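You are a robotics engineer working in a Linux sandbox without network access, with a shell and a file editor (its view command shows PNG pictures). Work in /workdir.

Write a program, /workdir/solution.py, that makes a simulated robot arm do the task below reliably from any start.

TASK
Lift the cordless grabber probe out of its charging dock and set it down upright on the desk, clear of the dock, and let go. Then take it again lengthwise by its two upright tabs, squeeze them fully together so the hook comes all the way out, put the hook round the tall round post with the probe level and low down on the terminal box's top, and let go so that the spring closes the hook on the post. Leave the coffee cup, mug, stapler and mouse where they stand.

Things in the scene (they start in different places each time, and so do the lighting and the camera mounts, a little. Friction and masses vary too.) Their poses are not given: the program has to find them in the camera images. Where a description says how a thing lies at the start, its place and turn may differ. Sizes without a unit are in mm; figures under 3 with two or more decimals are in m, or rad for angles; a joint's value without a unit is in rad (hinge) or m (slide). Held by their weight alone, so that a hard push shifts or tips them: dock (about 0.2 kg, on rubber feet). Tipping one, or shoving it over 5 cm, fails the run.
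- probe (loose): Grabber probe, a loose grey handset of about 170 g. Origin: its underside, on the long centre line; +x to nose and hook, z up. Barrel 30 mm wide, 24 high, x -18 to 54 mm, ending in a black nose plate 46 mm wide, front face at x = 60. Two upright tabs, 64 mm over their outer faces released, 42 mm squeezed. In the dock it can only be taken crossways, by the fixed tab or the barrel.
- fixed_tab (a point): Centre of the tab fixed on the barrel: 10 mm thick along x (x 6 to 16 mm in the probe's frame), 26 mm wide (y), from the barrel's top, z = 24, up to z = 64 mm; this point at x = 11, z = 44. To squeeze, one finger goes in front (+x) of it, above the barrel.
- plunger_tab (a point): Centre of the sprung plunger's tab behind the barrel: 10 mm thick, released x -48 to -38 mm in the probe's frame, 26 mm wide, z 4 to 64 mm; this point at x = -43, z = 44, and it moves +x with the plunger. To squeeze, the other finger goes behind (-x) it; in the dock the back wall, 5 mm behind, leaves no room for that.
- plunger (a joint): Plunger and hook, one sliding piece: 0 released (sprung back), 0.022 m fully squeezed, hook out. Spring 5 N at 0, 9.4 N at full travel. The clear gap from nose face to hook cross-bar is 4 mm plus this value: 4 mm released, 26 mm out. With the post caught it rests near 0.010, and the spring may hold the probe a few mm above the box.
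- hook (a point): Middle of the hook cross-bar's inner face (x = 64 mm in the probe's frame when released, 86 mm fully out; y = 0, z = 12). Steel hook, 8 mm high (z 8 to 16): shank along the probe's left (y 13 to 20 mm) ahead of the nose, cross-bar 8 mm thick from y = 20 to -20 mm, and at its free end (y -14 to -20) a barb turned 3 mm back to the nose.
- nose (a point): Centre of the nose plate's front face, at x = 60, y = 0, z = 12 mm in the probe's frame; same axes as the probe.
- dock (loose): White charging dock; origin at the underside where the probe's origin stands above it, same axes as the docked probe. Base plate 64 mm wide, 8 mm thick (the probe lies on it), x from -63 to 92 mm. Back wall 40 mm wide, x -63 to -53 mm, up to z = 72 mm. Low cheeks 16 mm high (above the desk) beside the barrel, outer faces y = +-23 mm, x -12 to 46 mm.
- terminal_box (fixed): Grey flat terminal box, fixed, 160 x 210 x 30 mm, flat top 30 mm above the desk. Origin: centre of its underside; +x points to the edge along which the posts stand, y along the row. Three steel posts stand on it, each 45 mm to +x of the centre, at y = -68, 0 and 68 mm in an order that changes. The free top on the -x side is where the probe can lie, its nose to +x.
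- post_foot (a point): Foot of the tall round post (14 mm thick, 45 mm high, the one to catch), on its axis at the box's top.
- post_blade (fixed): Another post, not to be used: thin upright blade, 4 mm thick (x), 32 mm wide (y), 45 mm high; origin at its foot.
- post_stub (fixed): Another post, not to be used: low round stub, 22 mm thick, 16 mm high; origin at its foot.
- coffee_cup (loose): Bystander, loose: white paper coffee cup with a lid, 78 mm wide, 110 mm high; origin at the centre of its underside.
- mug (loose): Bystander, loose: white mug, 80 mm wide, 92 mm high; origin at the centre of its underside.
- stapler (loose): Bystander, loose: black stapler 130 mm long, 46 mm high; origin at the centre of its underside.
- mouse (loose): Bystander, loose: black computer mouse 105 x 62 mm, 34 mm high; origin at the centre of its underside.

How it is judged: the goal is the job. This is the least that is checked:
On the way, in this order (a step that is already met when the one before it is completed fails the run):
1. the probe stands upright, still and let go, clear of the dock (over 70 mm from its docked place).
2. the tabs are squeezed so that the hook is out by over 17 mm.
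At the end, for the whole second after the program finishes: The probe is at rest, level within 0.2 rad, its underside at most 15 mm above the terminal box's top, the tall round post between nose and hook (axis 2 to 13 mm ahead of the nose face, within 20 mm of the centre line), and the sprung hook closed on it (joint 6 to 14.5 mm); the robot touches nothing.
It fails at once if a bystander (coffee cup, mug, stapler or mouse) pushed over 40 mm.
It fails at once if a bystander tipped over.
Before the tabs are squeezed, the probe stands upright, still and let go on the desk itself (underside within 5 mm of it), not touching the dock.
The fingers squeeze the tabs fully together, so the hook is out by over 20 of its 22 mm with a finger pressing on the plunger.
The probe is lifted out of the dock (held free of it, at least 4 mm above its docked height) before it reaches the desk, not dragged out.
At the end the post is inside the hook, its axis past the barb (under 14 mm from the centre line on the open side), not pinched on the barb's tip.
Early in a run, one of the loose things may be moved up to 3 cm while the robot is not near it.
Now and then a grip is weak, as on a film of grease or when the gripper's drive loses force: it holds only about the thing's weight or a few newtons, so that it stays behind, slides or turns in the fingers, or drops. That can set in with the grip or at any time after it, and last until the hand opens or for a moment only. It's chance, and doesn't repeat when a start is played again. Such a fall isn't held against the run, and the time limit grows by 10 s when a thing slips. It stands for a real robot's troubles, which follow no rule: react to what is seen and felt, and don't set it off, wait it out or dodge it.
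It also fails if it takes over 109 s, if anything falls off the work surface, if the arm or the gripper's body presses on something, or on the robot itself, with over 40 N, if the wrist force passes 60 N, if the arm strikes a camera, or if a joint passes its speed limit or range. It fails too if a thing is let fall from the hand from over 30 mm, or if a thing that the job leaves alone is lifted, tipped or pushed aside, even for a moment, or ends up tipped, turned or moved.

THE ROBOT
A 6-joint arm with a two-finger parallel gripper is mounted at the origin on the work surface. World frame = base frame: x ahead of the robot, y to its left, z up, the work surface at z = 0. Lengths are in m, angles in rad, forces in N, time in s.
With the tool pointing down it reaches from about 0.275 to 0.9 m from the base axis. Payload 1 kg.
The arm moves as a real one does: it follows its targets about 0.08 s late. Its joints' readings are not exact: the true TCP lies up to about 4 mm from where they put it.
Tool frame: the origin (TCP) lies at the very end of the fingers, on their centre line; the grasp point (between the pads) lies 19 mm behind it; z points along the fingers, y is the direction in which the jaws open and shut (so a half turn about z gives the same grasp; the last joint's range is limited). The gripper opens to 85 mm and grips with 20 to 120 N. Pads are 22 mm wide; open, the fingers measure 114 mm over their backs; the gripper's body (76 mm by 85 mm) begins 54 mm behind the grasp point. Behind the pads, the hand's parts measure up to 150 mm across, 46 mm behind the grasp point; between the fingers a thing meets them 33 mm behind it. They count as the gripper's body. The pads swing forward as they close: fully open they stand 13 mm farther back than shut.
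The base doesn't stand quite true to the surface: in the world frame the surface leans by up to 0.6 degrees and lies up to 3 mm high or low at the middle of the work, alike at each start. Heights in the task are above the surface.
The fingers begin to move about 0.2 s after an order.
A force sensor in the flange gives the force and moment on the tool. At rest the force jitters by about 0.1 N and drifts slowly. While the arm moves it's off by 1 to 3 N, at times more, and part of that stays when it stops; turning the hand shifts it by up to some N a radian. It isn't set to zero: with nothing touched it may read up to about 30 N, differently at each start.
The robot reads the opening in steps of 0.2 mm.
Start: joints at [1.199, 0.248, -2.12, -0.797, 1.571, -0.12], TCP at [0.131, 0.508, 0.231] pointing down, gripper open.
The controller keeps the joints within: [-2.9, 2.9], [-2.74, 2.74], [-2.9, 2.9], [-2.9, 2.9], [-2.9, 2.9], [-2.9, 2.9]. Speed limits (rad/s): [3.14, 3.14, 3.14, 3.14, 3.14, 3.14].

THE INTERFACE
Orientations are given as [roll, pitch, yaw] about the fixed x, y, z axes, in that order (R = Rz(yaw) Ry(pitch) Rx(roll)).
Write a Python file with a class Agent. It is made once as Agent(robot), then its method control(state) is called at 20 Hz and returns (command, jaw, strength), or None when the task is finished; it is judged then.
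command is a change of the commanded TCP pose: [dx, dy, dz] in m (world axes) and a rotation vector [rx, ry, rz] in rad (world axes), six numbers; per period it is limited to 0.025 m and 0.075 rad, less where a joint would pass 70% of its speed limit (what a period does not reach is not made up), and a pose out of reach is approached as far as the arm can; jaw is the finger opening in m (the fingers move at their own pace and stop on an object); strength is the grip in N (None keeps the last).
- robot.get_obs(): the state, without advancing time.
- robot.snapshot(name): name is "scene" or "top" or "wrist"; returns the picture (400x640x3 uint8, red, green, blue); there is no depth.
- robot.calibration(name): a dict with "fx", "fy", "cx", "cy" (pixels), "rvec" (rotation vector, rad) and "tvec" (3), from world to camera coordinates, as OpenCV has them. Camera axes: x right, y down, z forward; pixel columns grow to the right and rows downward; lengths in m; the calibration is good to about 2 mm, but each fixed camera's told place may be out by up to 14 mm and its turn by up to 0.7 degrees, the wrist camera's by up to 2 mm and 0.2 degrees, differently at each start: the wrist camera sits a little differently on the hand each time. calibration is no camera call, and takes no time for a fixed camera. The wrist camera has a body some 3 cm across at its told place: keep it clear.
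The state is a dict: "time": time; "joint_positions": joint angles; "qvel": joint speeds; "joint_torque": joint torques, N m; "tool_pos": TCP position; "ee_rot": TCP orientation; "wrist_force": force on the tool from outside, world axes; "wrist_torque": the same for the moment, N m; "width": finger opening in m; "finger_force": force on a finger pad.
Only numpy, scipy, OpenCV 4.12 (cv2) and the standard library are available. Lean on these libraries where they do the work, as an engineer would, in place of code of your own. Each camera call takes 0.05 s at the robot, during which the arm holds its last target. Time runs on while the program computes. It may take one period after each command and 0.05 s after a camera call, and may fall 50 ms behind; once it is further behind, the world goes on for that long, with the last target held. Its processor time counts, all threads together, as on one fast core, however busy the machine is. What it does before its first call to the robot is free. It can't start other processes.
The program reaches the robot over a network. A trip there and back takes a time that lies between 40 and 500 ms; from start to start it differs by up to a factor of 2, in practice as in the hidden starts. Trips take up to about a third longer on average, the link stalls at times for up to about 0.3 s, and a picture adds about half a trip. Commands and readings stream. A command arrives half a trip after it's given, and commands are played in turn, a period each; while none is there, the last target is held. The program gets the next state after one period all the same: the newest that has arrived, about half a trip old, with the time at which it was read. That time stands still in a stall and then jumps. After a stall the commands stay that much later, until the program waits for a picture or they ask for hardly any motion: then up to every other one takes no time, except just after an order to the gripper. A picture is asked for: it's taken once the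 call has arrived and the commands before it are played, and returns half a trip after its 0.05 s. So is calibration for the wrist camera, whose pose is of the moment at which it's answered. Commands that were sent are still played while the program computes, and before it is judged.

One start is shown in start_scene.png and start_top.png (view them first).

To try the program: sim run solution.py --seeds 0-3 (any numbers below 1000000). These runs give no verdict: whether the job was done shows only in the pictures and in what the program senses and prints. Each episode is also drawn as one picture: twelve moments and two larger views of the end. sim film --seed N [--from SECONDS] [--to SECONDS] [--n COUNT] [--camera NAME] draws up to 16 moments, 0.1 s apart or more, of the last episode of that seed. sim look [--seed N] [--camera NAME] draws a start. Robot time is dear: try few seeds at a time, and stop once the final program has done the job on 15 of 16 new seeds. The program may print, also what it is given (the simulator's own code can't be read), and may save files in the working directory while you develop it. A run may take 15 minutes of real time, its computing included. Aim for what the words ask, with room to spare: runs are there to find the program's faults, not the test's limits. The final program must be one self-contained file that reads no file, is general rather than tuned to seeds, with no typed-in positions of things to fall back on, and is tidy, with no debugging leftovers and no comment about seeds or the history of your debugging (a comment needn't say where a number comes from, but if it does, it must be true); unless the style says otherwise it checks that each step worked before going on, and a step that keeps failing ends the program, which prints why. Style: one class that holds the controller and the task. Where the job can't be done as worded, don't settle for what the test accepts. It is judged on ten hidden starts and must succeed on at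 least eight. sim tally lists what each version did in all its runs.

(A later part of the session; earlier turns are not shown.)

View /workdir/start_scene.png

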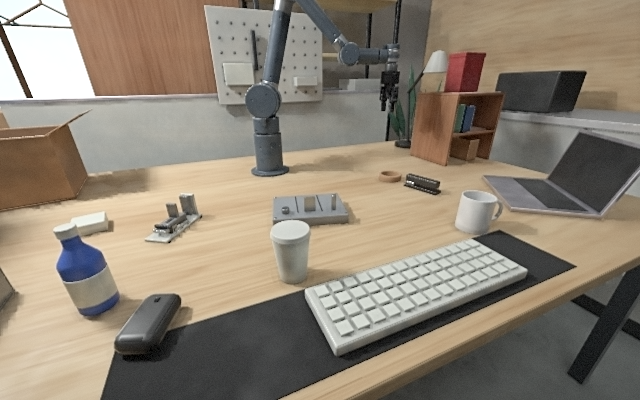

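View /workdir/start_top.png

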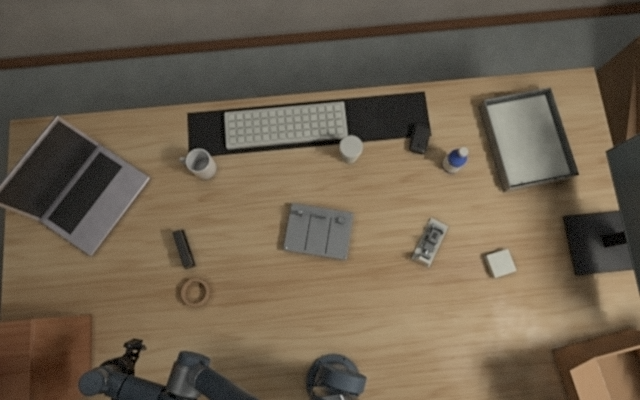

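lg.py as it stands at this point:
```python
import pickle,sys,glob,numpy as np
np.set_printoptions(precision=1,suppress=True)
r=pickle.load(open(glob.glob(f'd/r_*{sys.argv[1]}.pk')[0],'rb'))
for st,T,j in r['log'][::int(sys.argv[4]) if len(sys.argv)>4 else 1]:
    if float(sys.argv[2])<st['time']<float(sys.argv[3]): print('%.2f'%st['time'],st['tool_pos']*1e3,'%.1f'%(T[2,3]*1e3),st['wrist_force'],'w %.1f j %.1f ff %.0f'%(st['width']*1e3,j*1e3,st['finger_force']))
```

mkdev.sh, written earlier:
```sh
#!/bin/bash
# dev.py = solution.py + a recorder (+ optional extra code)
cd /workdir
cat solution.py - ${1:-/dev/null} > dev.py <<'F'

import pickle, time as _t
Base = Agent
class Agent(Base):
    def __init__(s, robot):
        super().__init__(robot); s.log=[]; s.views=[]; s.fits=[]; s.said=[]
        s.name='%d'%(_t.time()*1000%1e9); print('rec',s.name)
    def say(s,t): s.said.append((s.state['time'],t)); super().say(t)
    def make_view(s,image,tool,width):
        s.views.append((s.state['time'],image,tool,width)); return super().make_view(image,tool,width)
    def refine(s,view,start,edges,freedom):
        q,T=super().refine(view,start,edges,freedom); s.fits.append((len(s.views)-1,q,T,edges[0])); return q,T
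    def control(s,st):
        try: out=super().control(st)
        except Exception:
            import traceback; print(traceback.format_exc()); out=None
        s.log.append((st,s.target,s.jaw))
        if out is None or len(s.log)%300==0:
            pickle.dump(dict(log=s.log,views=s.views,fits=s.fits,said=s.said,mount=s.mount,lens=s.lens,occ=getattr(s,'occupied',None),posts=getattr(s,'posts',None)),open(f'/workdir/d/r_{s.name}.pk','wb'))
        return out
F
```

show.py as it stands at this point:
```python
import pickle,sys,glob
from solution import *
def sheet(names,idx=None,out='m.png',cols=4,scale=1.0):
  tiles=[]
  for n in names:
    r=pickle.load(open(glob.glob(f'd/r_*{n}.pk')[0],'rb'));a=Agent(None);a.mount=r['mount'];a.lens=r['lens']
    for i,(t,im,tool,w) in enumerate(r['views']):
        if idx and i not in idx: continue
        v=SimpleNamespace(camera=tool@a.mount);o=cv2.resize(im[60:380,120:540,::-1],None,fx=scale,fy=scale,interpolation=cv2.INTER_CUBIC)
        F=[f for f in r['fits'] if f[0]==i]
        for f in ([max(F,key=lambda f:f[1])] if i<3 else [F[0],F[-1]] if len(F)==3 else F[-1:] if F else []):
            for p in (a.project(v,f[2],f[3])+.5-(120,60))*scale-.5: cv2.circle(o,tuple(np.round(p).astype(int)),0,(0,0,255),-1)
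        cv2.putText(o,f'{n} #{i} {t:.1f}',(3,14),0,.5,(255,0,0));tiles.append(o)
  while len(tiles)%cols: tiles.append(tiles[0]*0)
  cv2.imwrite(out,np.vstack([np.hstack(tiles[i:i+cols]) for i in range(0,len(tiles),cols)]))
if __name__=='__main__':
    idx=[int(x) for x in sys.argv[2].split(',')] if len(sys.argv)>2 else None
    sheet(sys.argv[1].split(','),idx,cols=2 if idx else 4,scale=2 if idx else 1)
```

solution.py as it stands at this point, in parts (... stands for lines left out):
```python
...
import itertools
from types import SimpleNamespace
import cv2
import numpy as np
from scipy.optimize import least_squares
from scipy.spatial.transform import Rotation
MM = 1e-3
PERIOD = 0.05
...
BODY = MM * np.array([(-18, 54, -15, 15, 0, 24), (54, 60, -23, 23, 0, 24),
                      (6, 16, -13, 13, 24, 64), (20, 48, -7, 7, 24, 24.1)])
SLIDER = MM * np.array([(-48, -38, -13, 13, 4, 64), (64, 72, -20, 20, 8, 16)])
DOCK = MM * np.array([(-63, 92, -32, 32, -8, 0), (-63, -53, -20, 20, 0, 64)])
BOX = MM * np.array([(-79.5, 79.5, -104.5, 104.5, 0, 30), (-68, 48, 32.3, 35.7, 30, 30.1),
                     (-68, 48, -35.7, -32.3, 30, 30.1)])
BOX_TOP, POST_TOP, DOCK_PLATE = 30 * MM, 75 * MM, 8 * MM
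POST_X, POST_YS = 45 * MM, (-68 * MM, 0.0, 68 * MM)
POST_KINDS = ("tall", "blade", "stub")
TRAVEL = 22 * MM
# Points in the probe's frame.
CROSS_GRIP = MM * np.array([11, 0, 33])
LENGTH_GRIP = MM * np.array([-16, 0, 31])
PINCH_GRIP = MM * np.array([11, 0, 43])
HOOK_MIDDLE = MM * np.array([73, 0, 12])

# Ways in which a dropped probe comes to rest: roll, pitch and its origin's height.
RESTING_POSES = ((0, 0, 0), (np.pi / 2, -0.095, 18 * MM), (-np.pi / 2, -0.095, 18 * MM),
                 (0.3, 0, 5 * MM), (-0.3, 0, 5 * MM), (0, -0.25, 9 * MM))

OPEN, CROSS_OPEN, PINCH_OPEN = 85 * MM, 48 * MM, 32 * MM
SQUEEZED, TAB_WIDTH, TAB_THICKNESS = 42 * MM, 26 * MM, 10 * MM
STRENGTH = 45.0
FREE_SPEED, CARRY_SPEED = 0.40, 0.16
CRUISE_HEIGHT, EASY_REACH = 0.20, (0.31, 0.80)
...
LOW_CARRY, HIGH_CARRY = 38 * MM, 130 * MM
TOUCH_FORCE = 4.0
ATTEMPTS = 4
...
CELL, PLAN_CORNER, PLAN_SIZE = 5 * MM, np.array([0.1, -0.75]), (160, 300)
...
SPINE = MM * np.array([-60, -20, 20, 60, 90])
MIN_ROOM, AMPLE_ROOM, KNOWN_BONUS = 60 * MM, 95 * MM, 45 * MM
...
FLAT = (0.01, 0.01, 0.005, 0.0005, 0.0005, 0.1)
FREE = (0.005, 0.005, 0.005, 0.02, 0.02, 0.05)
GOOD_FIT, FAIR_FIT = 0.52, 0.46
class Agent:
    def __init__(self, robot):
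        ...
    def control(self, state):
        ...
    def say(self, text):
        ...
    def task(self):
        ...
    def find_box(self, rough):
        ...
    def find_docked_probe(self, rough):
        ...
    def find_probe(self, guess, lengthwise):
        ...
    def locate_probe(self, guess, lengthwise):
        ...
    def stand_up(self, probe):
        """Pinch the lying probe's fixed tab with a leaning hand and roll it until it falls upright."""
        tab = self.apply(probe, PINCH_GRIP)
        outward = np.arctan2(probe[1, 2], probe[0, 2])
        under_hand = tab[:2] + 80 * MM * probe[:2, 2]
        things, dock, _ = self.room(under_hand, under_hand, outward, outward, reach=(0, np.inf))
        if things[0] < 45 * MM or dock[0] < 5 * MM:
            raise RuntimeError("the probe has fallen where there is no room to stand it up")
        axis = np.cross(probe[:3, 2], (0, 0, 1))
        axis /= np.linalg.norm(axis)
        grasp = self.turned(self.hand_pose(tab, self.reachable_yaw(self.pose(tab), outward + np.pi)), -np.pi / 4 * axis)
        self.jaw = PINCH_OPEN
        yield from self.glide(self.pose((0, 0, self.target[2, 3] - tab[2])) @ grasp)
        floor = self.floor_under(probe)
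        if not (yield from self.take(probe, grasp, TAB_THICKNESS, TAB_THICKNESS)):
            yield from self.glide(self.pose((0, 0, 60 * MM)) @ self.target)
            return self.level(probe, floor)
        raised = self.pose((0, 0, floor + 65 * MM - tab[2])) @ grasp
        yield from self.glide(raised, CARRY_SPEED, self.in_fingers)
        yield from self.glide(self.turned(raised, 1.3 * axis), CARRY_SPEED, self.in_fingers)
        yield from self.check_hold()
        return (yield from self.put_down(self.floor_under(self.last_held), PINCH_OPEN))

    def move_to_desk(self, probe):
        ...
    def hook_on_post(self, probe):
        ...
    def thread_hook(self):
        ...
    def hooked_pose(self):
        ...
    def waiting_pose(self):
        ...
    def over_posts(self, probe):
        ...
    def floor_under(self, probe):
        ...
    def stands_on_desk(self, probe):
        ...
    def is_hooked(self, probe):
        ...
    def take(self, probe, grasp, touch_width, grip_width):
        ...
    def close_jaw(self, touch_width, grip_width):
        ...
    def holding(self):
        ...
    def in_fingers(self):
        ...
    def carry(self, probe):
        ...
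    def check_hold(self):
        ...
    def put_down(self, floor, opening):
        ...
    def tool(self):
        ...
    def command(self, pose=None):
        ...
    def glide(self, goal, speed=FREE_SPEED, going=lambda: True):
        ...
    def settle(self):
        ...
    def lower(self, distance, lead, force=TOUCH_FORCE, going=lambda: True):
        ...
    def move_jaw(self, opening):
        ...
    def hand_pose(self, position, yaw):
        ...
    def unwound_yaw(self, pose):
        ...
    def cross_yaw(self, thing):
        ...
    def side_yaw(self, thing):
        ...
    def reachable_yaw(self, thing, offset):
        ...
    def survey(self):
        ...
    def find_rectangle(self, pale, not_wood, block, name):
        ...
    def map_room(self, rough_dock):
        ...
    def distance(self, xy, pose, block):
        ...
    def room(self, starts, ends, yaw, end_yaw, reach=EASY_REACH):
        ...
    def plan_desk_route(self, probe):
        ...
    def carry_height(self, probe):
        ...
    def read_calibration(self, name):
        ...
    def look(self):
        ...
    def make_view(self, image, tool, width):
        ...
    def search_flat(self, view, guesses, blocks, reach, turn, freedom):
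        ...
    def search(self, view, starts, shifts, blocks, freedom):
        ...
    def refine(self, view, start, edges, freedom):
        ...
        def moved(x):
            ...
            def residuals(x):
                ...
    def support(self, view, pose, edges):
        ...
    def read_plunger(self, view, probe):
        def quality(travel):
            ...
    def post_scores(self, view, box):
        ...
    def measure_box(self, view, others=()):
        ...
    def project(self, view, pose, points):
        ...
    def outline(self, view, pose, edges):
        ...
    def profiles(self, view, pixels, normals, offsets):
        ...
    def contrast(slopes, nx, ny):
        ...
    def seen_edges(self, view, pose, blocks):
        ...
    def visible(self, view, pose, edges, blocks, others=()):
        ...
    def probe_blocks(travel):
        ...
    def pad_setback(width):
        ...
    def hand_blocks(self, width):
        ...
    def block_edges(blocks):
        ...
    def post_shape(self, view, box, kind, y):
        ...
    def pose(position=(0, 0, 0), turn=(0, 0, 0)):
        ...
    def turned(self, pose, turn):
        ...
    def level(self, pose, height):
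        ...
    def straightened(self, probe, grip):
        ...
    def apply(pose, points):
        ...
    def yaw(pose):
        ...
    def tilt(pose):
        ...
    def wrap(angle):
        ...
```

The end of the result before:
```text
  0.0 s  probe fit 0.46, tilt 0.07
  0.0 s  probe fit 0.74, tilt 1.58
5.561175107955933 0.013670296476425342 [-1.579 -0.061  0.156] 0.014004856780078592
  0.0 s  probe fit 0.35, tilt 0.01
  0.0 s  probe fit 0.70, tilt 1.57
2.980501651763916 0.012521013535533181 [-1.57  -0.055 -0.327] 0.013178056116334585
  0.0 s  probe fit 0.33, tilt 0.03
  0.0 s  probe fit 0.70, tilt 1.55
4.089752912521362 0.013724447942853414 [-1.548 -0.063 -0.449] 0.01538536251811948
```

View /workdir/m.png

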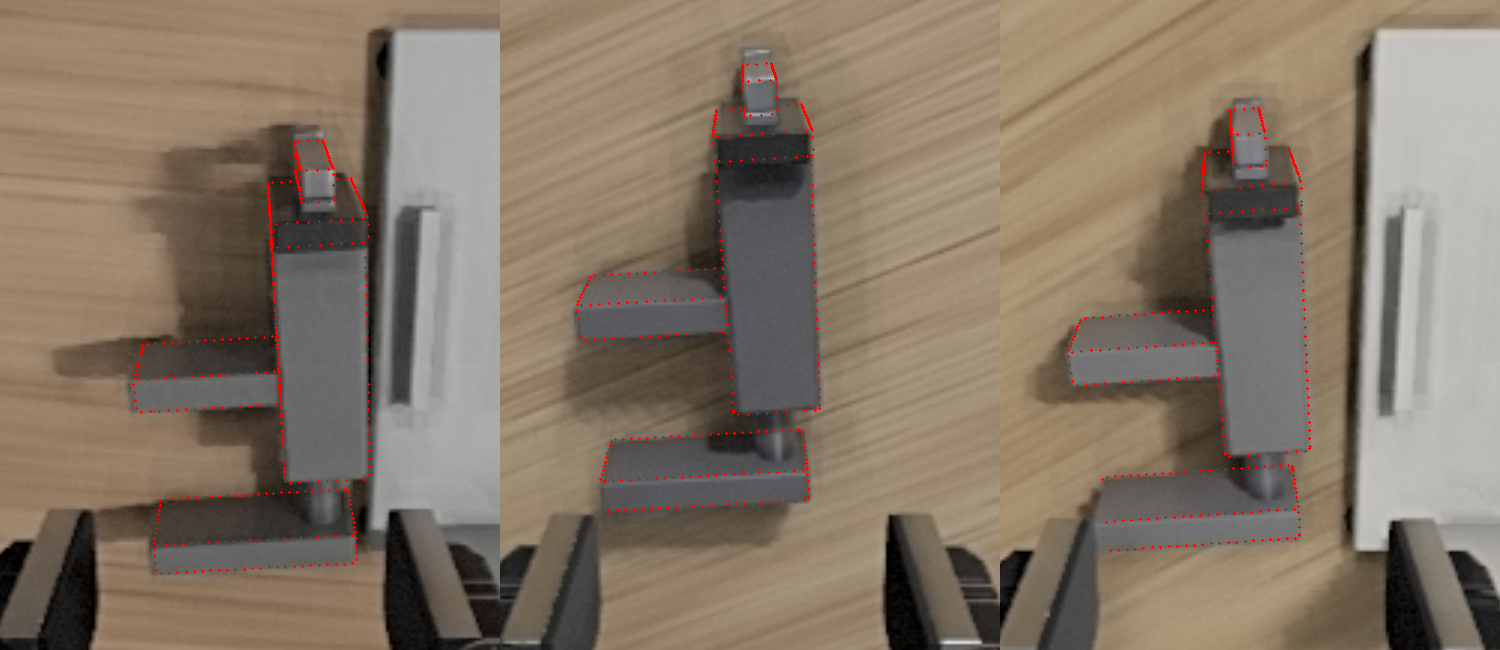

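```bash
cd /workdir; sed -i 's/-0.095, 18 \* MM/-0.06, 15 * MM/g; s/        tab = self.apply(probe, PINCH_GRIP)$/        tab = self.apply(probe, PINCH_GRIP) + (0, 0, 2 * MM)/' solution.py
echo "[[(26,1,2,6)],[(26,1,5,6)],[(26,2,12,6),(42,1,4,10)],[(26,0,2,6),(42,1,12,10)]]" > faults.txt; rm -rf lock; mkdir lock; ./mkdev.sh inj.py; sim run dev.py --seeds 20-23 > o2.txt; grep -v -E "box 0|box fit|dock fit" o2.txt
```

```text
seed 20: ran (91.11 s, 5.23 s of it while the program computed)
  peaks (forces smoothed over 0.04 s; joint_speed as a share of its limit): {'wrist_N': 20.14, 'joint_speed': 0.45}
  printed:
    rec 20625432452
    FAULTS [(26, 1, 2, 6)]
      8.3 s  probe fit 0.72, tilt 0.01
      8.3 s  route [[0.41, -0.31], [0.42, -0.07]] with 83 mm of room
     13.2 s  gripped at 25.2 mm
     14.3 s  in hand: fit 0.70, off by 4.0 mm, tilt 0.05, opening 25.2 mm
       INJECT 14.525
     15.5 s  the probe has dropped
     17.2 s  probe fit 0.44, tilt 0.08
     18.5 s  probe fit 0.71, tilt 1.55
     18.5 s  the probe lies on its side
     28.4 s  gripped at 9.2 mm
     32.8 s  in hand: fit 0.68, off by 4.7 mm, tilt 0.27, opening 9.0 mm
     35.6 s  touched at 5.2 mm
     39.9 s  probe fit 0.73, tilt 0.01
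     39.9 s  the probe is not yet set down on the desk
     39.9 s  route [[0.4, -0.31], [0.39, -0.07]] with 83 mm of room
     47.3 s  gripped at 26.0 mm
     48.5 s  the probe has dropped
     50.1 s  probe fit 0.73, tilt 0.01
     50.1 s  the probe is not yet set down on the desk
     50.1 s  route [[0.4, -0.31], [0.39, -0.07]] with 80 mm of room
     55.0 s  gripped at 25.2 mm
     56.2 s  in hand: fit 0.73, off by 2.8 mm, tilt 0.05, opening 25.2 mm
     59.8 s  in hand: fit 0.73, off by 2.8 mm, tilt 0.05, opening 25.2 mm
     63.4 s  touched at -2.9 mm
     67.6 s  probe fit 0.67, tilt 0.01
     67.6 s  the probe stands on the desk
     72.8 s  gripped at 40.7 mm
     74.5 s  in hand: fit 0.72, off by 0.4 mm, tilt 0.01, opening 40.7 mm
     77.5 s  in hand: fit 0.66, off by 0.3 mm, tilt 0.01, opening 40.7 mm
     77.5 s  hook to post [ 34.1  -7.8 -50.4] mm
     78.8 s  in hand: fit 0.66, off by 0.4 mm, tilt 0.01, opening 40.7 mm
     78.8 s  hook to post [ -0.   -0.4 -50.1] mm
     84.8 s  in hand: fit 0.59, off by 0.6 mm, tilt 0.01, opening 40.7 mm
     86.5 s  touched at -0.9 mm
     89.4 s  probe fit 0.58, tilt 0.03
     89.4 s  post at [64.6  2.3  2.4] mm in the probe's frame, plunger at 8 mm
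     89.4 s  done: the hook is closed on the tall post
seed 21: ran (97.62 s, 5.52 s of it while the program computed)
  peaks (forces smoothed over 0.04 s; joint_speed as a share of its limit): {'wrist_N': 20.1, 'joint_speed': 0.43}
  printed:
    rec 20625456693
    FAULTS [(26, 2, 12, 6), (42, 1, 4, 10)]
      8.8 s  probe fit 0.69, tilt 0.02
      8.8 s  route [[0.43, -0.13], [0.39, -0.07]] with 83 mm of room
     14.3 s  gripped at 25.2 mm
     15.7 s  in hand: fit 0.73, off by 2.3 mm, tilt 0.04, opening 25.2 mm
       INJECT 17.0583
     18.2 s  the probe has dropped
     20.0 s  probe fit 0.21, tilt 0.01
     21.4 s  probe fit 0.74, tilt 0.04
     21.4 s  the probe is not yet set down on the desk
     21.4 s  route [[0.4, -0.08], [0.39, -0.07]] with 105 mm of room
     29.6 s  gripped at 25.2 mm
     31.1 s  in hand: fit 0.77, off by 1.2 mm, tilt 0.07, opening 25.2 mm
     32.9 s  in hand: fit 0.77, off by 1.4 mm, tilt 0.08, opening 25.2 mm
     37.3 s  touched at -3.9 mm
     41.8 s  probe fit 0.71, tilt 0.01
     41.8 s  the probe stands on the desk
     47.8 s  gripped at 40.7 mm
     49.5 s  in hand: fit 0.73, off by 0.9 mm, tilt 0.00, opening 40.7 mm
       INJECT 49.8583
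     51.3 s  the probe has dropped
     53.2 s  probe fit 0.55, tilt 0.07
     53.2 s  the probe is not yet on the post
     59.4 s  gripped at 43.0 mm
     61.3 s  in hand: fit 0.57, off by 4.4 mm, tilt 0.08, opening 42.8 mm
     64.7 s  in hand: fit 0.49, off by 4.0 mm, tilt 0.17, opening 42.8 mm
     66.4 s  in hand: fit 0.62, off by 2.6 mm, tilt 0.06, opening 42.8 mm
     69.8 s  touched at 1.5 mm
     73.0 s  probe fit 0.66, tilt 0.01
     73.0 s  post at [99.9 -0.8  3.3] mm in the probe's frame, plunger at 0 mm
     73.0 s  the probe is not yet on the post
     79.1 s  gripped at 40.7 mm
     80.5 s  in hand: fit 0.70, off by 1.1 mm, tilt 0.02, opening 40.5 mm
     81.9 s  in hand: fit 0.70, off by 1.0 mm, tilt 0.02, opening 40.5 mm
     81.9 s  hook to post [ 26.2 -23.6 -52.5] mm
     83.5 s  in hand: fit 0.70, off by 0.9 mm, tilt 0.02, opening 40.5 mm
     83.5 s  hook to post [ -0.5   0.4 -54.1] mm
     91.0 s  in hand: fit 0.62, off by 0.7 mm, tilt 0.03, opening 40.5 mm
     92.6 s  touched at 1.3 mm
     95.8 s  probe fit 0.61, tilt 0.02
     95.8 s  post at [64.5  2.6  3.1] mm in the probe's frame, plunger at 8 mm
     95.8 s  done: the hook is closed on the tall post
seed 22: ran (63.63 s, 2.48 s of it while the program computed)
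  peaks (forces smoothed over 0.04 s; joint_speed as a share of its limit): {'wrist_N': 18.13, 'joint_speed': 0.37}
  printed:
    rec 20625450159
    FAULTS [(26, 1, 5, 6)]
      9.6 s  probe fit 0.72, tilt 0.01
      9.6 s  route [[0.45, -0.27], [0.47, 0.03]] with 83 mm of room
     15.0 s  gripped at 25.2 mm
     16.3 s  in hand: fit 0.75, off by 1.1 mm, tilt 0.02, opening 25.2 mm
       INJECT 16.6333
     17.7 s  the probe has dropped
     19.4 s  probe fit 0.75, tilt 0.01
     19.4 s  the probe is not yet set down on the desk
     19.4 s  route [[0.45, -0.27], [0.47, 0.03]] with 82 mm of room
     24.9 s  gripped at 25.2 mm
     26.2 s  in hand: fit 0.76, off by 1.1 mm, tilt 0.00, opening 25.2 mm
     30.4 s  in hand: fit 0.75, off by 0.7 mm, tilt 0.01, opening 25.2 mm
     33.7 s  touched at 0.2 mm
     38.2 s  probe fit 0.70, tilt 0.00
     38.2 s  the probe stands on the desk
     44.1 s  gripped at 40.7 mm
     46.0 s  in hand: fit 0.73, off by 1.6 mm, tilt 0.01, opening 40.5 mm
     48.5 s  in hand: fit 0.68, off by 1.1 mm, tilt 0.01, opening 40.5 mm
     48.5 s  hook to post [ 34.5   1.7 -51.4] mm
     49.9 s  in hand: fit 0.68, off by 1.3 mm, tilt 0.01, opening 40.5 mm
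     49.9 s  hook to post [  0.   -1.2 -51.6] mm
     56.8 s  in hand: fit 0.61, off by 1.4 mm, tilt 0.01, opening 40.5 mm
     58.8 s  touched at -0.7 mm
     61.9 s  probe fit 0.62, tilt 0.03
     61.9 s  post at [65.6  0.2 -0.9] mm in the probe's frame, plunger at 9 mm
     61.9 s  done: the hook is closed on the tall post
seed 23: ran (46.18 s, 4.02 s of it while the program computed)
  peaks (forces smoothed over 0.04 s; joint_speed as a share of its limit): {'wrist_N': 18.83, 'joint_speed': 0.37}
  printed:
    rec 20625664383
    FAULTS [(26, 0, 2, 6), (42, 1, 12, 10)]
      8.1 s  probe fit 0.69, tilt 0.01
      8.1 s  route [[0.47, -0.2], [0.42, 0.1]] with 83 mm of room
     12.3 s  gripped at 25.2 mm
       INJECT 12.4167
     13.6 s  the probe has dropped
     15.0 s  probe fit 0.68, tilt 0.01
     15.0 s  the probe is not yet set down on the desk
     15.0 s  route [[0.48, -0.21], [0.42, 0.1]] with 82 mm of room
     19.4 s  gripped at 25.2 mm
     20.5 s  in hand: fit 0.73, off by 2.6 mm, tilt 0.04, opening 25.2 mm
     25.0 s  in hand: fit 0.76, off by 1.6 mm, tilt 0.01, opening 25.2 mm
     27.6 s  touched at -0.4 mm
     31.6 s  probe fit 0.70, tilt 0.02
     31.6 s  the probe stands on the desk
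     36.2 s  gripped at 40.5 mm
     37.7 s  in hand: fit 0.71, off by 1.6 mm, tilt 0.02, opening 40.5 mm
       INJECT 38.4583
     39.7 s  the probe has dropped
     41.3 s  probe fit 0.31, tilt 0.03
     42.5 s  probe fit 0.34, tilt 1.54
     42.5 s  giving up: lost sight of the probe
seed 20 drawn, picture: /workdir/pics/film_33_20.png
seed 21 drawn, picture: /workdir/pics/film_33_21.png
seed 22 drawn, picture: /workdir/pics/film_33_22.png
seed 23 drawn, picture: /workdir/pics/film_33_23.png
4 run
```

```bash
cd /workdir; python3 - <<'E'
import pickle,glob,numpy as np,cv2
T=[]
for n,I in (('432452',(5,6,7,8)),('456693',(10,11,12,13)),('664383',(-2,-1))):
    r=pickle.load(open(glob.glob(f'd/r_*{n}.pk')[0],'rb'));a=__import__('solution').Agent(None);a.lens=r['lens']
    for i in I:
        i%=len(r['views']);t,im,tool,w=r['views'][i];im=im[...,::-1].copy();F=[f for f in r['fits'] if f[0]==i]
        f=F[-1] if len(F)>3 else max(F,key=lambda f:f[1])
        for p in a.project(__import__('types').SimpleNamespace(camera=tool@r['mount']),f[2],f[3]): cv2.circle(im,tuple(np.round(p).astype(int)),0,(0,0,255),-1)
        cv2.putText(im,f'{n} {t:.1f}',(3,14),0,.5,(255,0,0));T.append(im)
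T+=[T[0]*0]*2
cv2.imwrite('m.png',np.vstack([np.hstack(T[i:i+3]) for i in range(0,12,3)]))
E
python3 lg.py 432452 40 48.6 3; sim film --seed 20 --from 21 --to 49 --n 16 --camera scene
```

View /workdir/m.png

```text
40.28 [ 414.2 -301.    88. ] 77.5 [21.8 -3.8  3.9] w 48.0 j 48.0 ff 0
40.42 [ 414.2 -301.    88. ] 70.8 [22.1 -3.7  4.2] w 48.0 j 48.0 ff 0
40.58 [ 414.7 -301.5   87.2] 70.8 [22.  -4.4  4.3] w 48.0 j 48.0 ff 0
40.70 [ 413.8 -302.3   79.5] 70.8 [21.4 -4.5  4.1] w 48.0 j 48.0 ff 0
40.88 [ 412.3 -302.8   69.2] 70.8 [21.7 -4.6  3.6] w 48.0 j 48.0 ff 0
41.03 [ 412.7 -303.1   69.6] 68.5 [21.  -4.3  4. ] w 48.0 j 48.0 ff 0
41.18 [ 412.7 -303.2   69.6] 65.1 [20.9 -4.7  3.5] w 48.0 j 48.0 ff 0
41.32 [ 412.8 -303.2   69.7] 61.7 [21.3 -4.8  3.8] w 48.0 j 48.0 ff 0
41.46 [ 413.5 -303.8   70.1] 61.7 [21.7 -3.8  4.2] w 48.0 j 48.0 ff 0
41.63 [ 413.4 -303.8   65.7] 58.3 [21.6 -4.1  3.7] w 48.0 j 48.0 ff 0
41.77 [ 413.3 -303.7   62.1] 54.9 [22.2 -4.7  3.2] w 48.0 j 48.0 ff 0
41.92 [ 413.5 -303.9   61.8] 53.5 [22.  -5.3  4.1] w 48.0 j 48.0 ff 0
42.03 [ 413.6 -304.    59.8] 51.8 [21.5 -5.   3.3] w 48.0 j 48.0 ff 0
42.23 [ 413.3 -303.7   54.9] 48.4 [21.2 -5.4  3.5] w 48.0 j 48.0 ff 0
42.38 [ 413.4 -303.7   53.3] 45.7 [22.2 -5.1  3.7] w 48.0 j 48.0 ff 0
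42.47 [ 413.8 -304.1   53.2] 45.2 [22.3 -4.8  4.1] w 48.0 j 48.0 ff 0
42.68 [ 413.5 -304.    49.2] 41.7 [21.3 -4.1  3.8] w 48.0 j 48.0 ff 0
42.83 [ 413.3 -303.7   46.3] 38.3 [22.  -4.4  4. ] w 48.0 j 48.0 ff 0
42.98 [ 413.5 -303.8   44.9] 36.9 [21.7 -4.6  4.5] w 48.0 j 48.0 ff 0
43.12 [ 413.4 -303.8   41.7] 33.7 [22.2 -4.7  4. ] w 48.0 j 48.0 ff 0
43.25 [ 413.4 -303.8   38.6] 30.8 [21.8 -4.9  3.3] w 48.0 j 48.0 ff 0
43.43 [ 413.4 -303.8   36.8] 30.8 [21.2 -4.9  4.1] w 48.0 j 48.0 ff 0
43.58 [ 413.6 -304.    34.7] 30.8 [21.8 -4.5  4.1] w 48.0 j 48.0 ff 0
43.73 [ 413.4 -303.8   31.4] 30.8 [21.6 -5.1  3.6] w 48.0 j 48.0 ff 0
43.84 [ 413.3 -303.7   30.4] 30.8 [21.9 -4.6  3.1] w 48.0 j 39.0 ff 0
44.02 [ 413.5 -303.8   30.6] 30.8 [22.  -4.4  4.1] w 48.0 j 30.0 ff 0
44.17 [ 413.4 -303.8   30.6] 30.8 [22.  -4.5  3.5] w 48.0 j 21.0 ff 0
44.32 [ 413.5 -303.8   30.6] 30.8 [22.2 -5.   3.9] w 46.7 j 0.0 ff 0
44.48 [ 413.4 -303.9   30.6] 30.8 [22.  -5.1  3.9] w 38.6 j 0.0 ff 0
44.61 [ 413.4 -303.8   30.6] 30.8 [22.1 -4.7  3.9] w 30.3 j 0.0 ff 0
44.78 [ 413.5 -304.    30.8] 30.8 [21.2 -4.8  5.7] w 25.2 j 0.0 ff 45
44.92 [ 413.5 -304.    30.8] 30.8 [21.3 -4.9  6.1] w 25.2 j 0.0 ff 45
45.08 [ 413.5 -303.9   30.7] 30.8 [21.9 -5.5  4.3] w 26.0 j 0.0 ff 3
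45.23 [ 413.5 -303.9   30.7] 30.8 [21.5 -5.5  4.4] w 26.0 j 0.0 ff 3
45.35 [ 413.5 -303.9   30.7] 30.8 [21.7 -5.   4.4] w 26.0 j 0.0 ff 3
45.49 [ 413.5 -303.9   30.7] 30.8 [21.5 -5.5  4.3] w 26.0 j 0.0 ff 3
45.68 [ 413.5 -303.9   30.7] 30.8 [21.5 -5.6  4.3] w 26.0 j 0.0 ff 3
45.83 [ 413.5 -303.9   30.7] 30.8 [21.8 -5.2  4. ] w 26.0 j 0.0 ff 3
45.98 [ 413.5 -303.9   30.7] 30.8 [21.7 -5.4  4.3] w 26.0 j 0.0 ff 3
46.12 [ 413.5 -303.9   30.7] 30.8 [21.9 -5.2  4.1] w 26.0 j 0.0 ff 3
46.27 [ 413.5 -303.9   30.7] 30.8 [21.7 -5.1  4.3] w 26.0 j 0.0 ff 3
46.43 [ 413.5 -303.9   30.7] 30.8 [21.9 -5.4  4.4] w 26.0 j 0.0 ff 3
46.54 [ 413.5 -303.9   30.7] 30.8 [22.1 -5.4  4.3] w 26.0 j 0.0 ff 3
46.73 [ 413.5 -303.9   30.7] 30.8 [21.6 -5.4  4.4] w 26.0 j 0.0 ff 3
46.82 [ 413.5 -303.9   30.7] 30.8 [21.7 -5.2  4.2] w 26.0 j 0.0 ff 3
47.02 [ 413.5 -303.9   30.7] 30.8 [21.8 -5.4  4.4] w 26.0 j 0.0 ff 3
47.15 [ 413.5 -303.9   30.7] 30.8 [21.9 -5.2  4.5] w 26.0 j 0.0 ff 3
47.33 [ 413.5 -303.9   30.7] 36.7 [21.6 -5.4  4.4] w 26.0 j 0.0 ff 3
47.48 [ 413.5 -303.9   30.7] 56.9 [21.8 -5.6  4.1] w 26.0 j 0.0 ff 3
47.62 [ 413.5 -303.9   30.7] 69.0 [21.5 -5.2  4.5] w 26.0 j 0.0 ff 3
47.77 [ 413.2 -303.6   34.4] 69.0 [22.  -4.6  2. ] w 26.0 j 0.0 ff 3
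47.92 [ 415.2 -305.4   56.2] 69.0 [20.4 -5.   3.7] w 25.9 j 0.0 ff 2
48.58 [ 414.1 -303.7   69.6] 76.3 [21.5 -5.3  3.5] w 0.0 j 0.0 ff 0
picture: /workdir/pics/part_1_20.png
Traceback (most recent call last):
  File "<stdin>", line 7, in <module>
ValueError: max() iterable argument is empty
```

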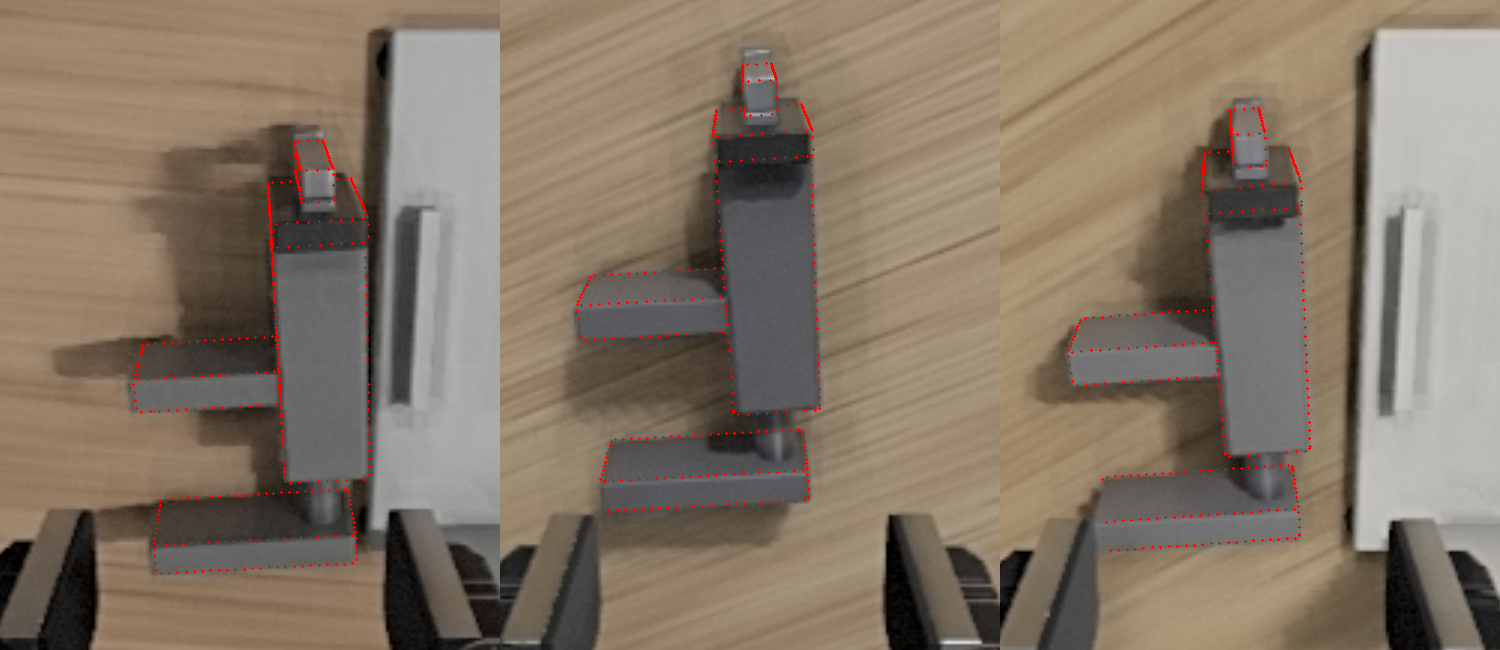

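```bash
cd /workdir; cat > sh2.py <<'E'
import pickle,glob,numpy as np,cv2,sys,solution,types
T=[]
for n,I in eval(sys.argv[1]):
    r=pickle.load(open(glob.glob(f'd/r_*{n}.pk')[0],'rb'));a=solution.Agent(None);a.lens=r['lens']
    for i,(t,im,tool,w) in enumerate(r['views']):
        if not I[0]<t<I[1]: continue
        im=im[...,::-1].copy();F=[f for f in r['fits'] if f[0]==i]
        if F:
          f=F[-1] if len(F)>3 else max(F,key=lambda f:f[1])
          for p in a.project(types.SimpleNamespace(camera=tool@r['mount']),f[2],f[3]): cv2.circle(im,tuple(np.round(p).astype(int)),0,(0,0,255),-1)
        cv2.putText(im,f'{n} {t:.1f}',(3,14),0,.5,(255,0,0));T.append(im)
T+=[T[0]*0]*(-len(T)%3)
cv2.imwrite('m.png',np.vstack([np.hstack(T[i:i+3]) for i in range(0,len(T),3)]))
E
python3 sh2.py "[('432452',(18,41)),('456693',(52,74)),('664383',(40,50))]"
```

View /workdir/m.png

View /workdir/pics/part_1_20.png

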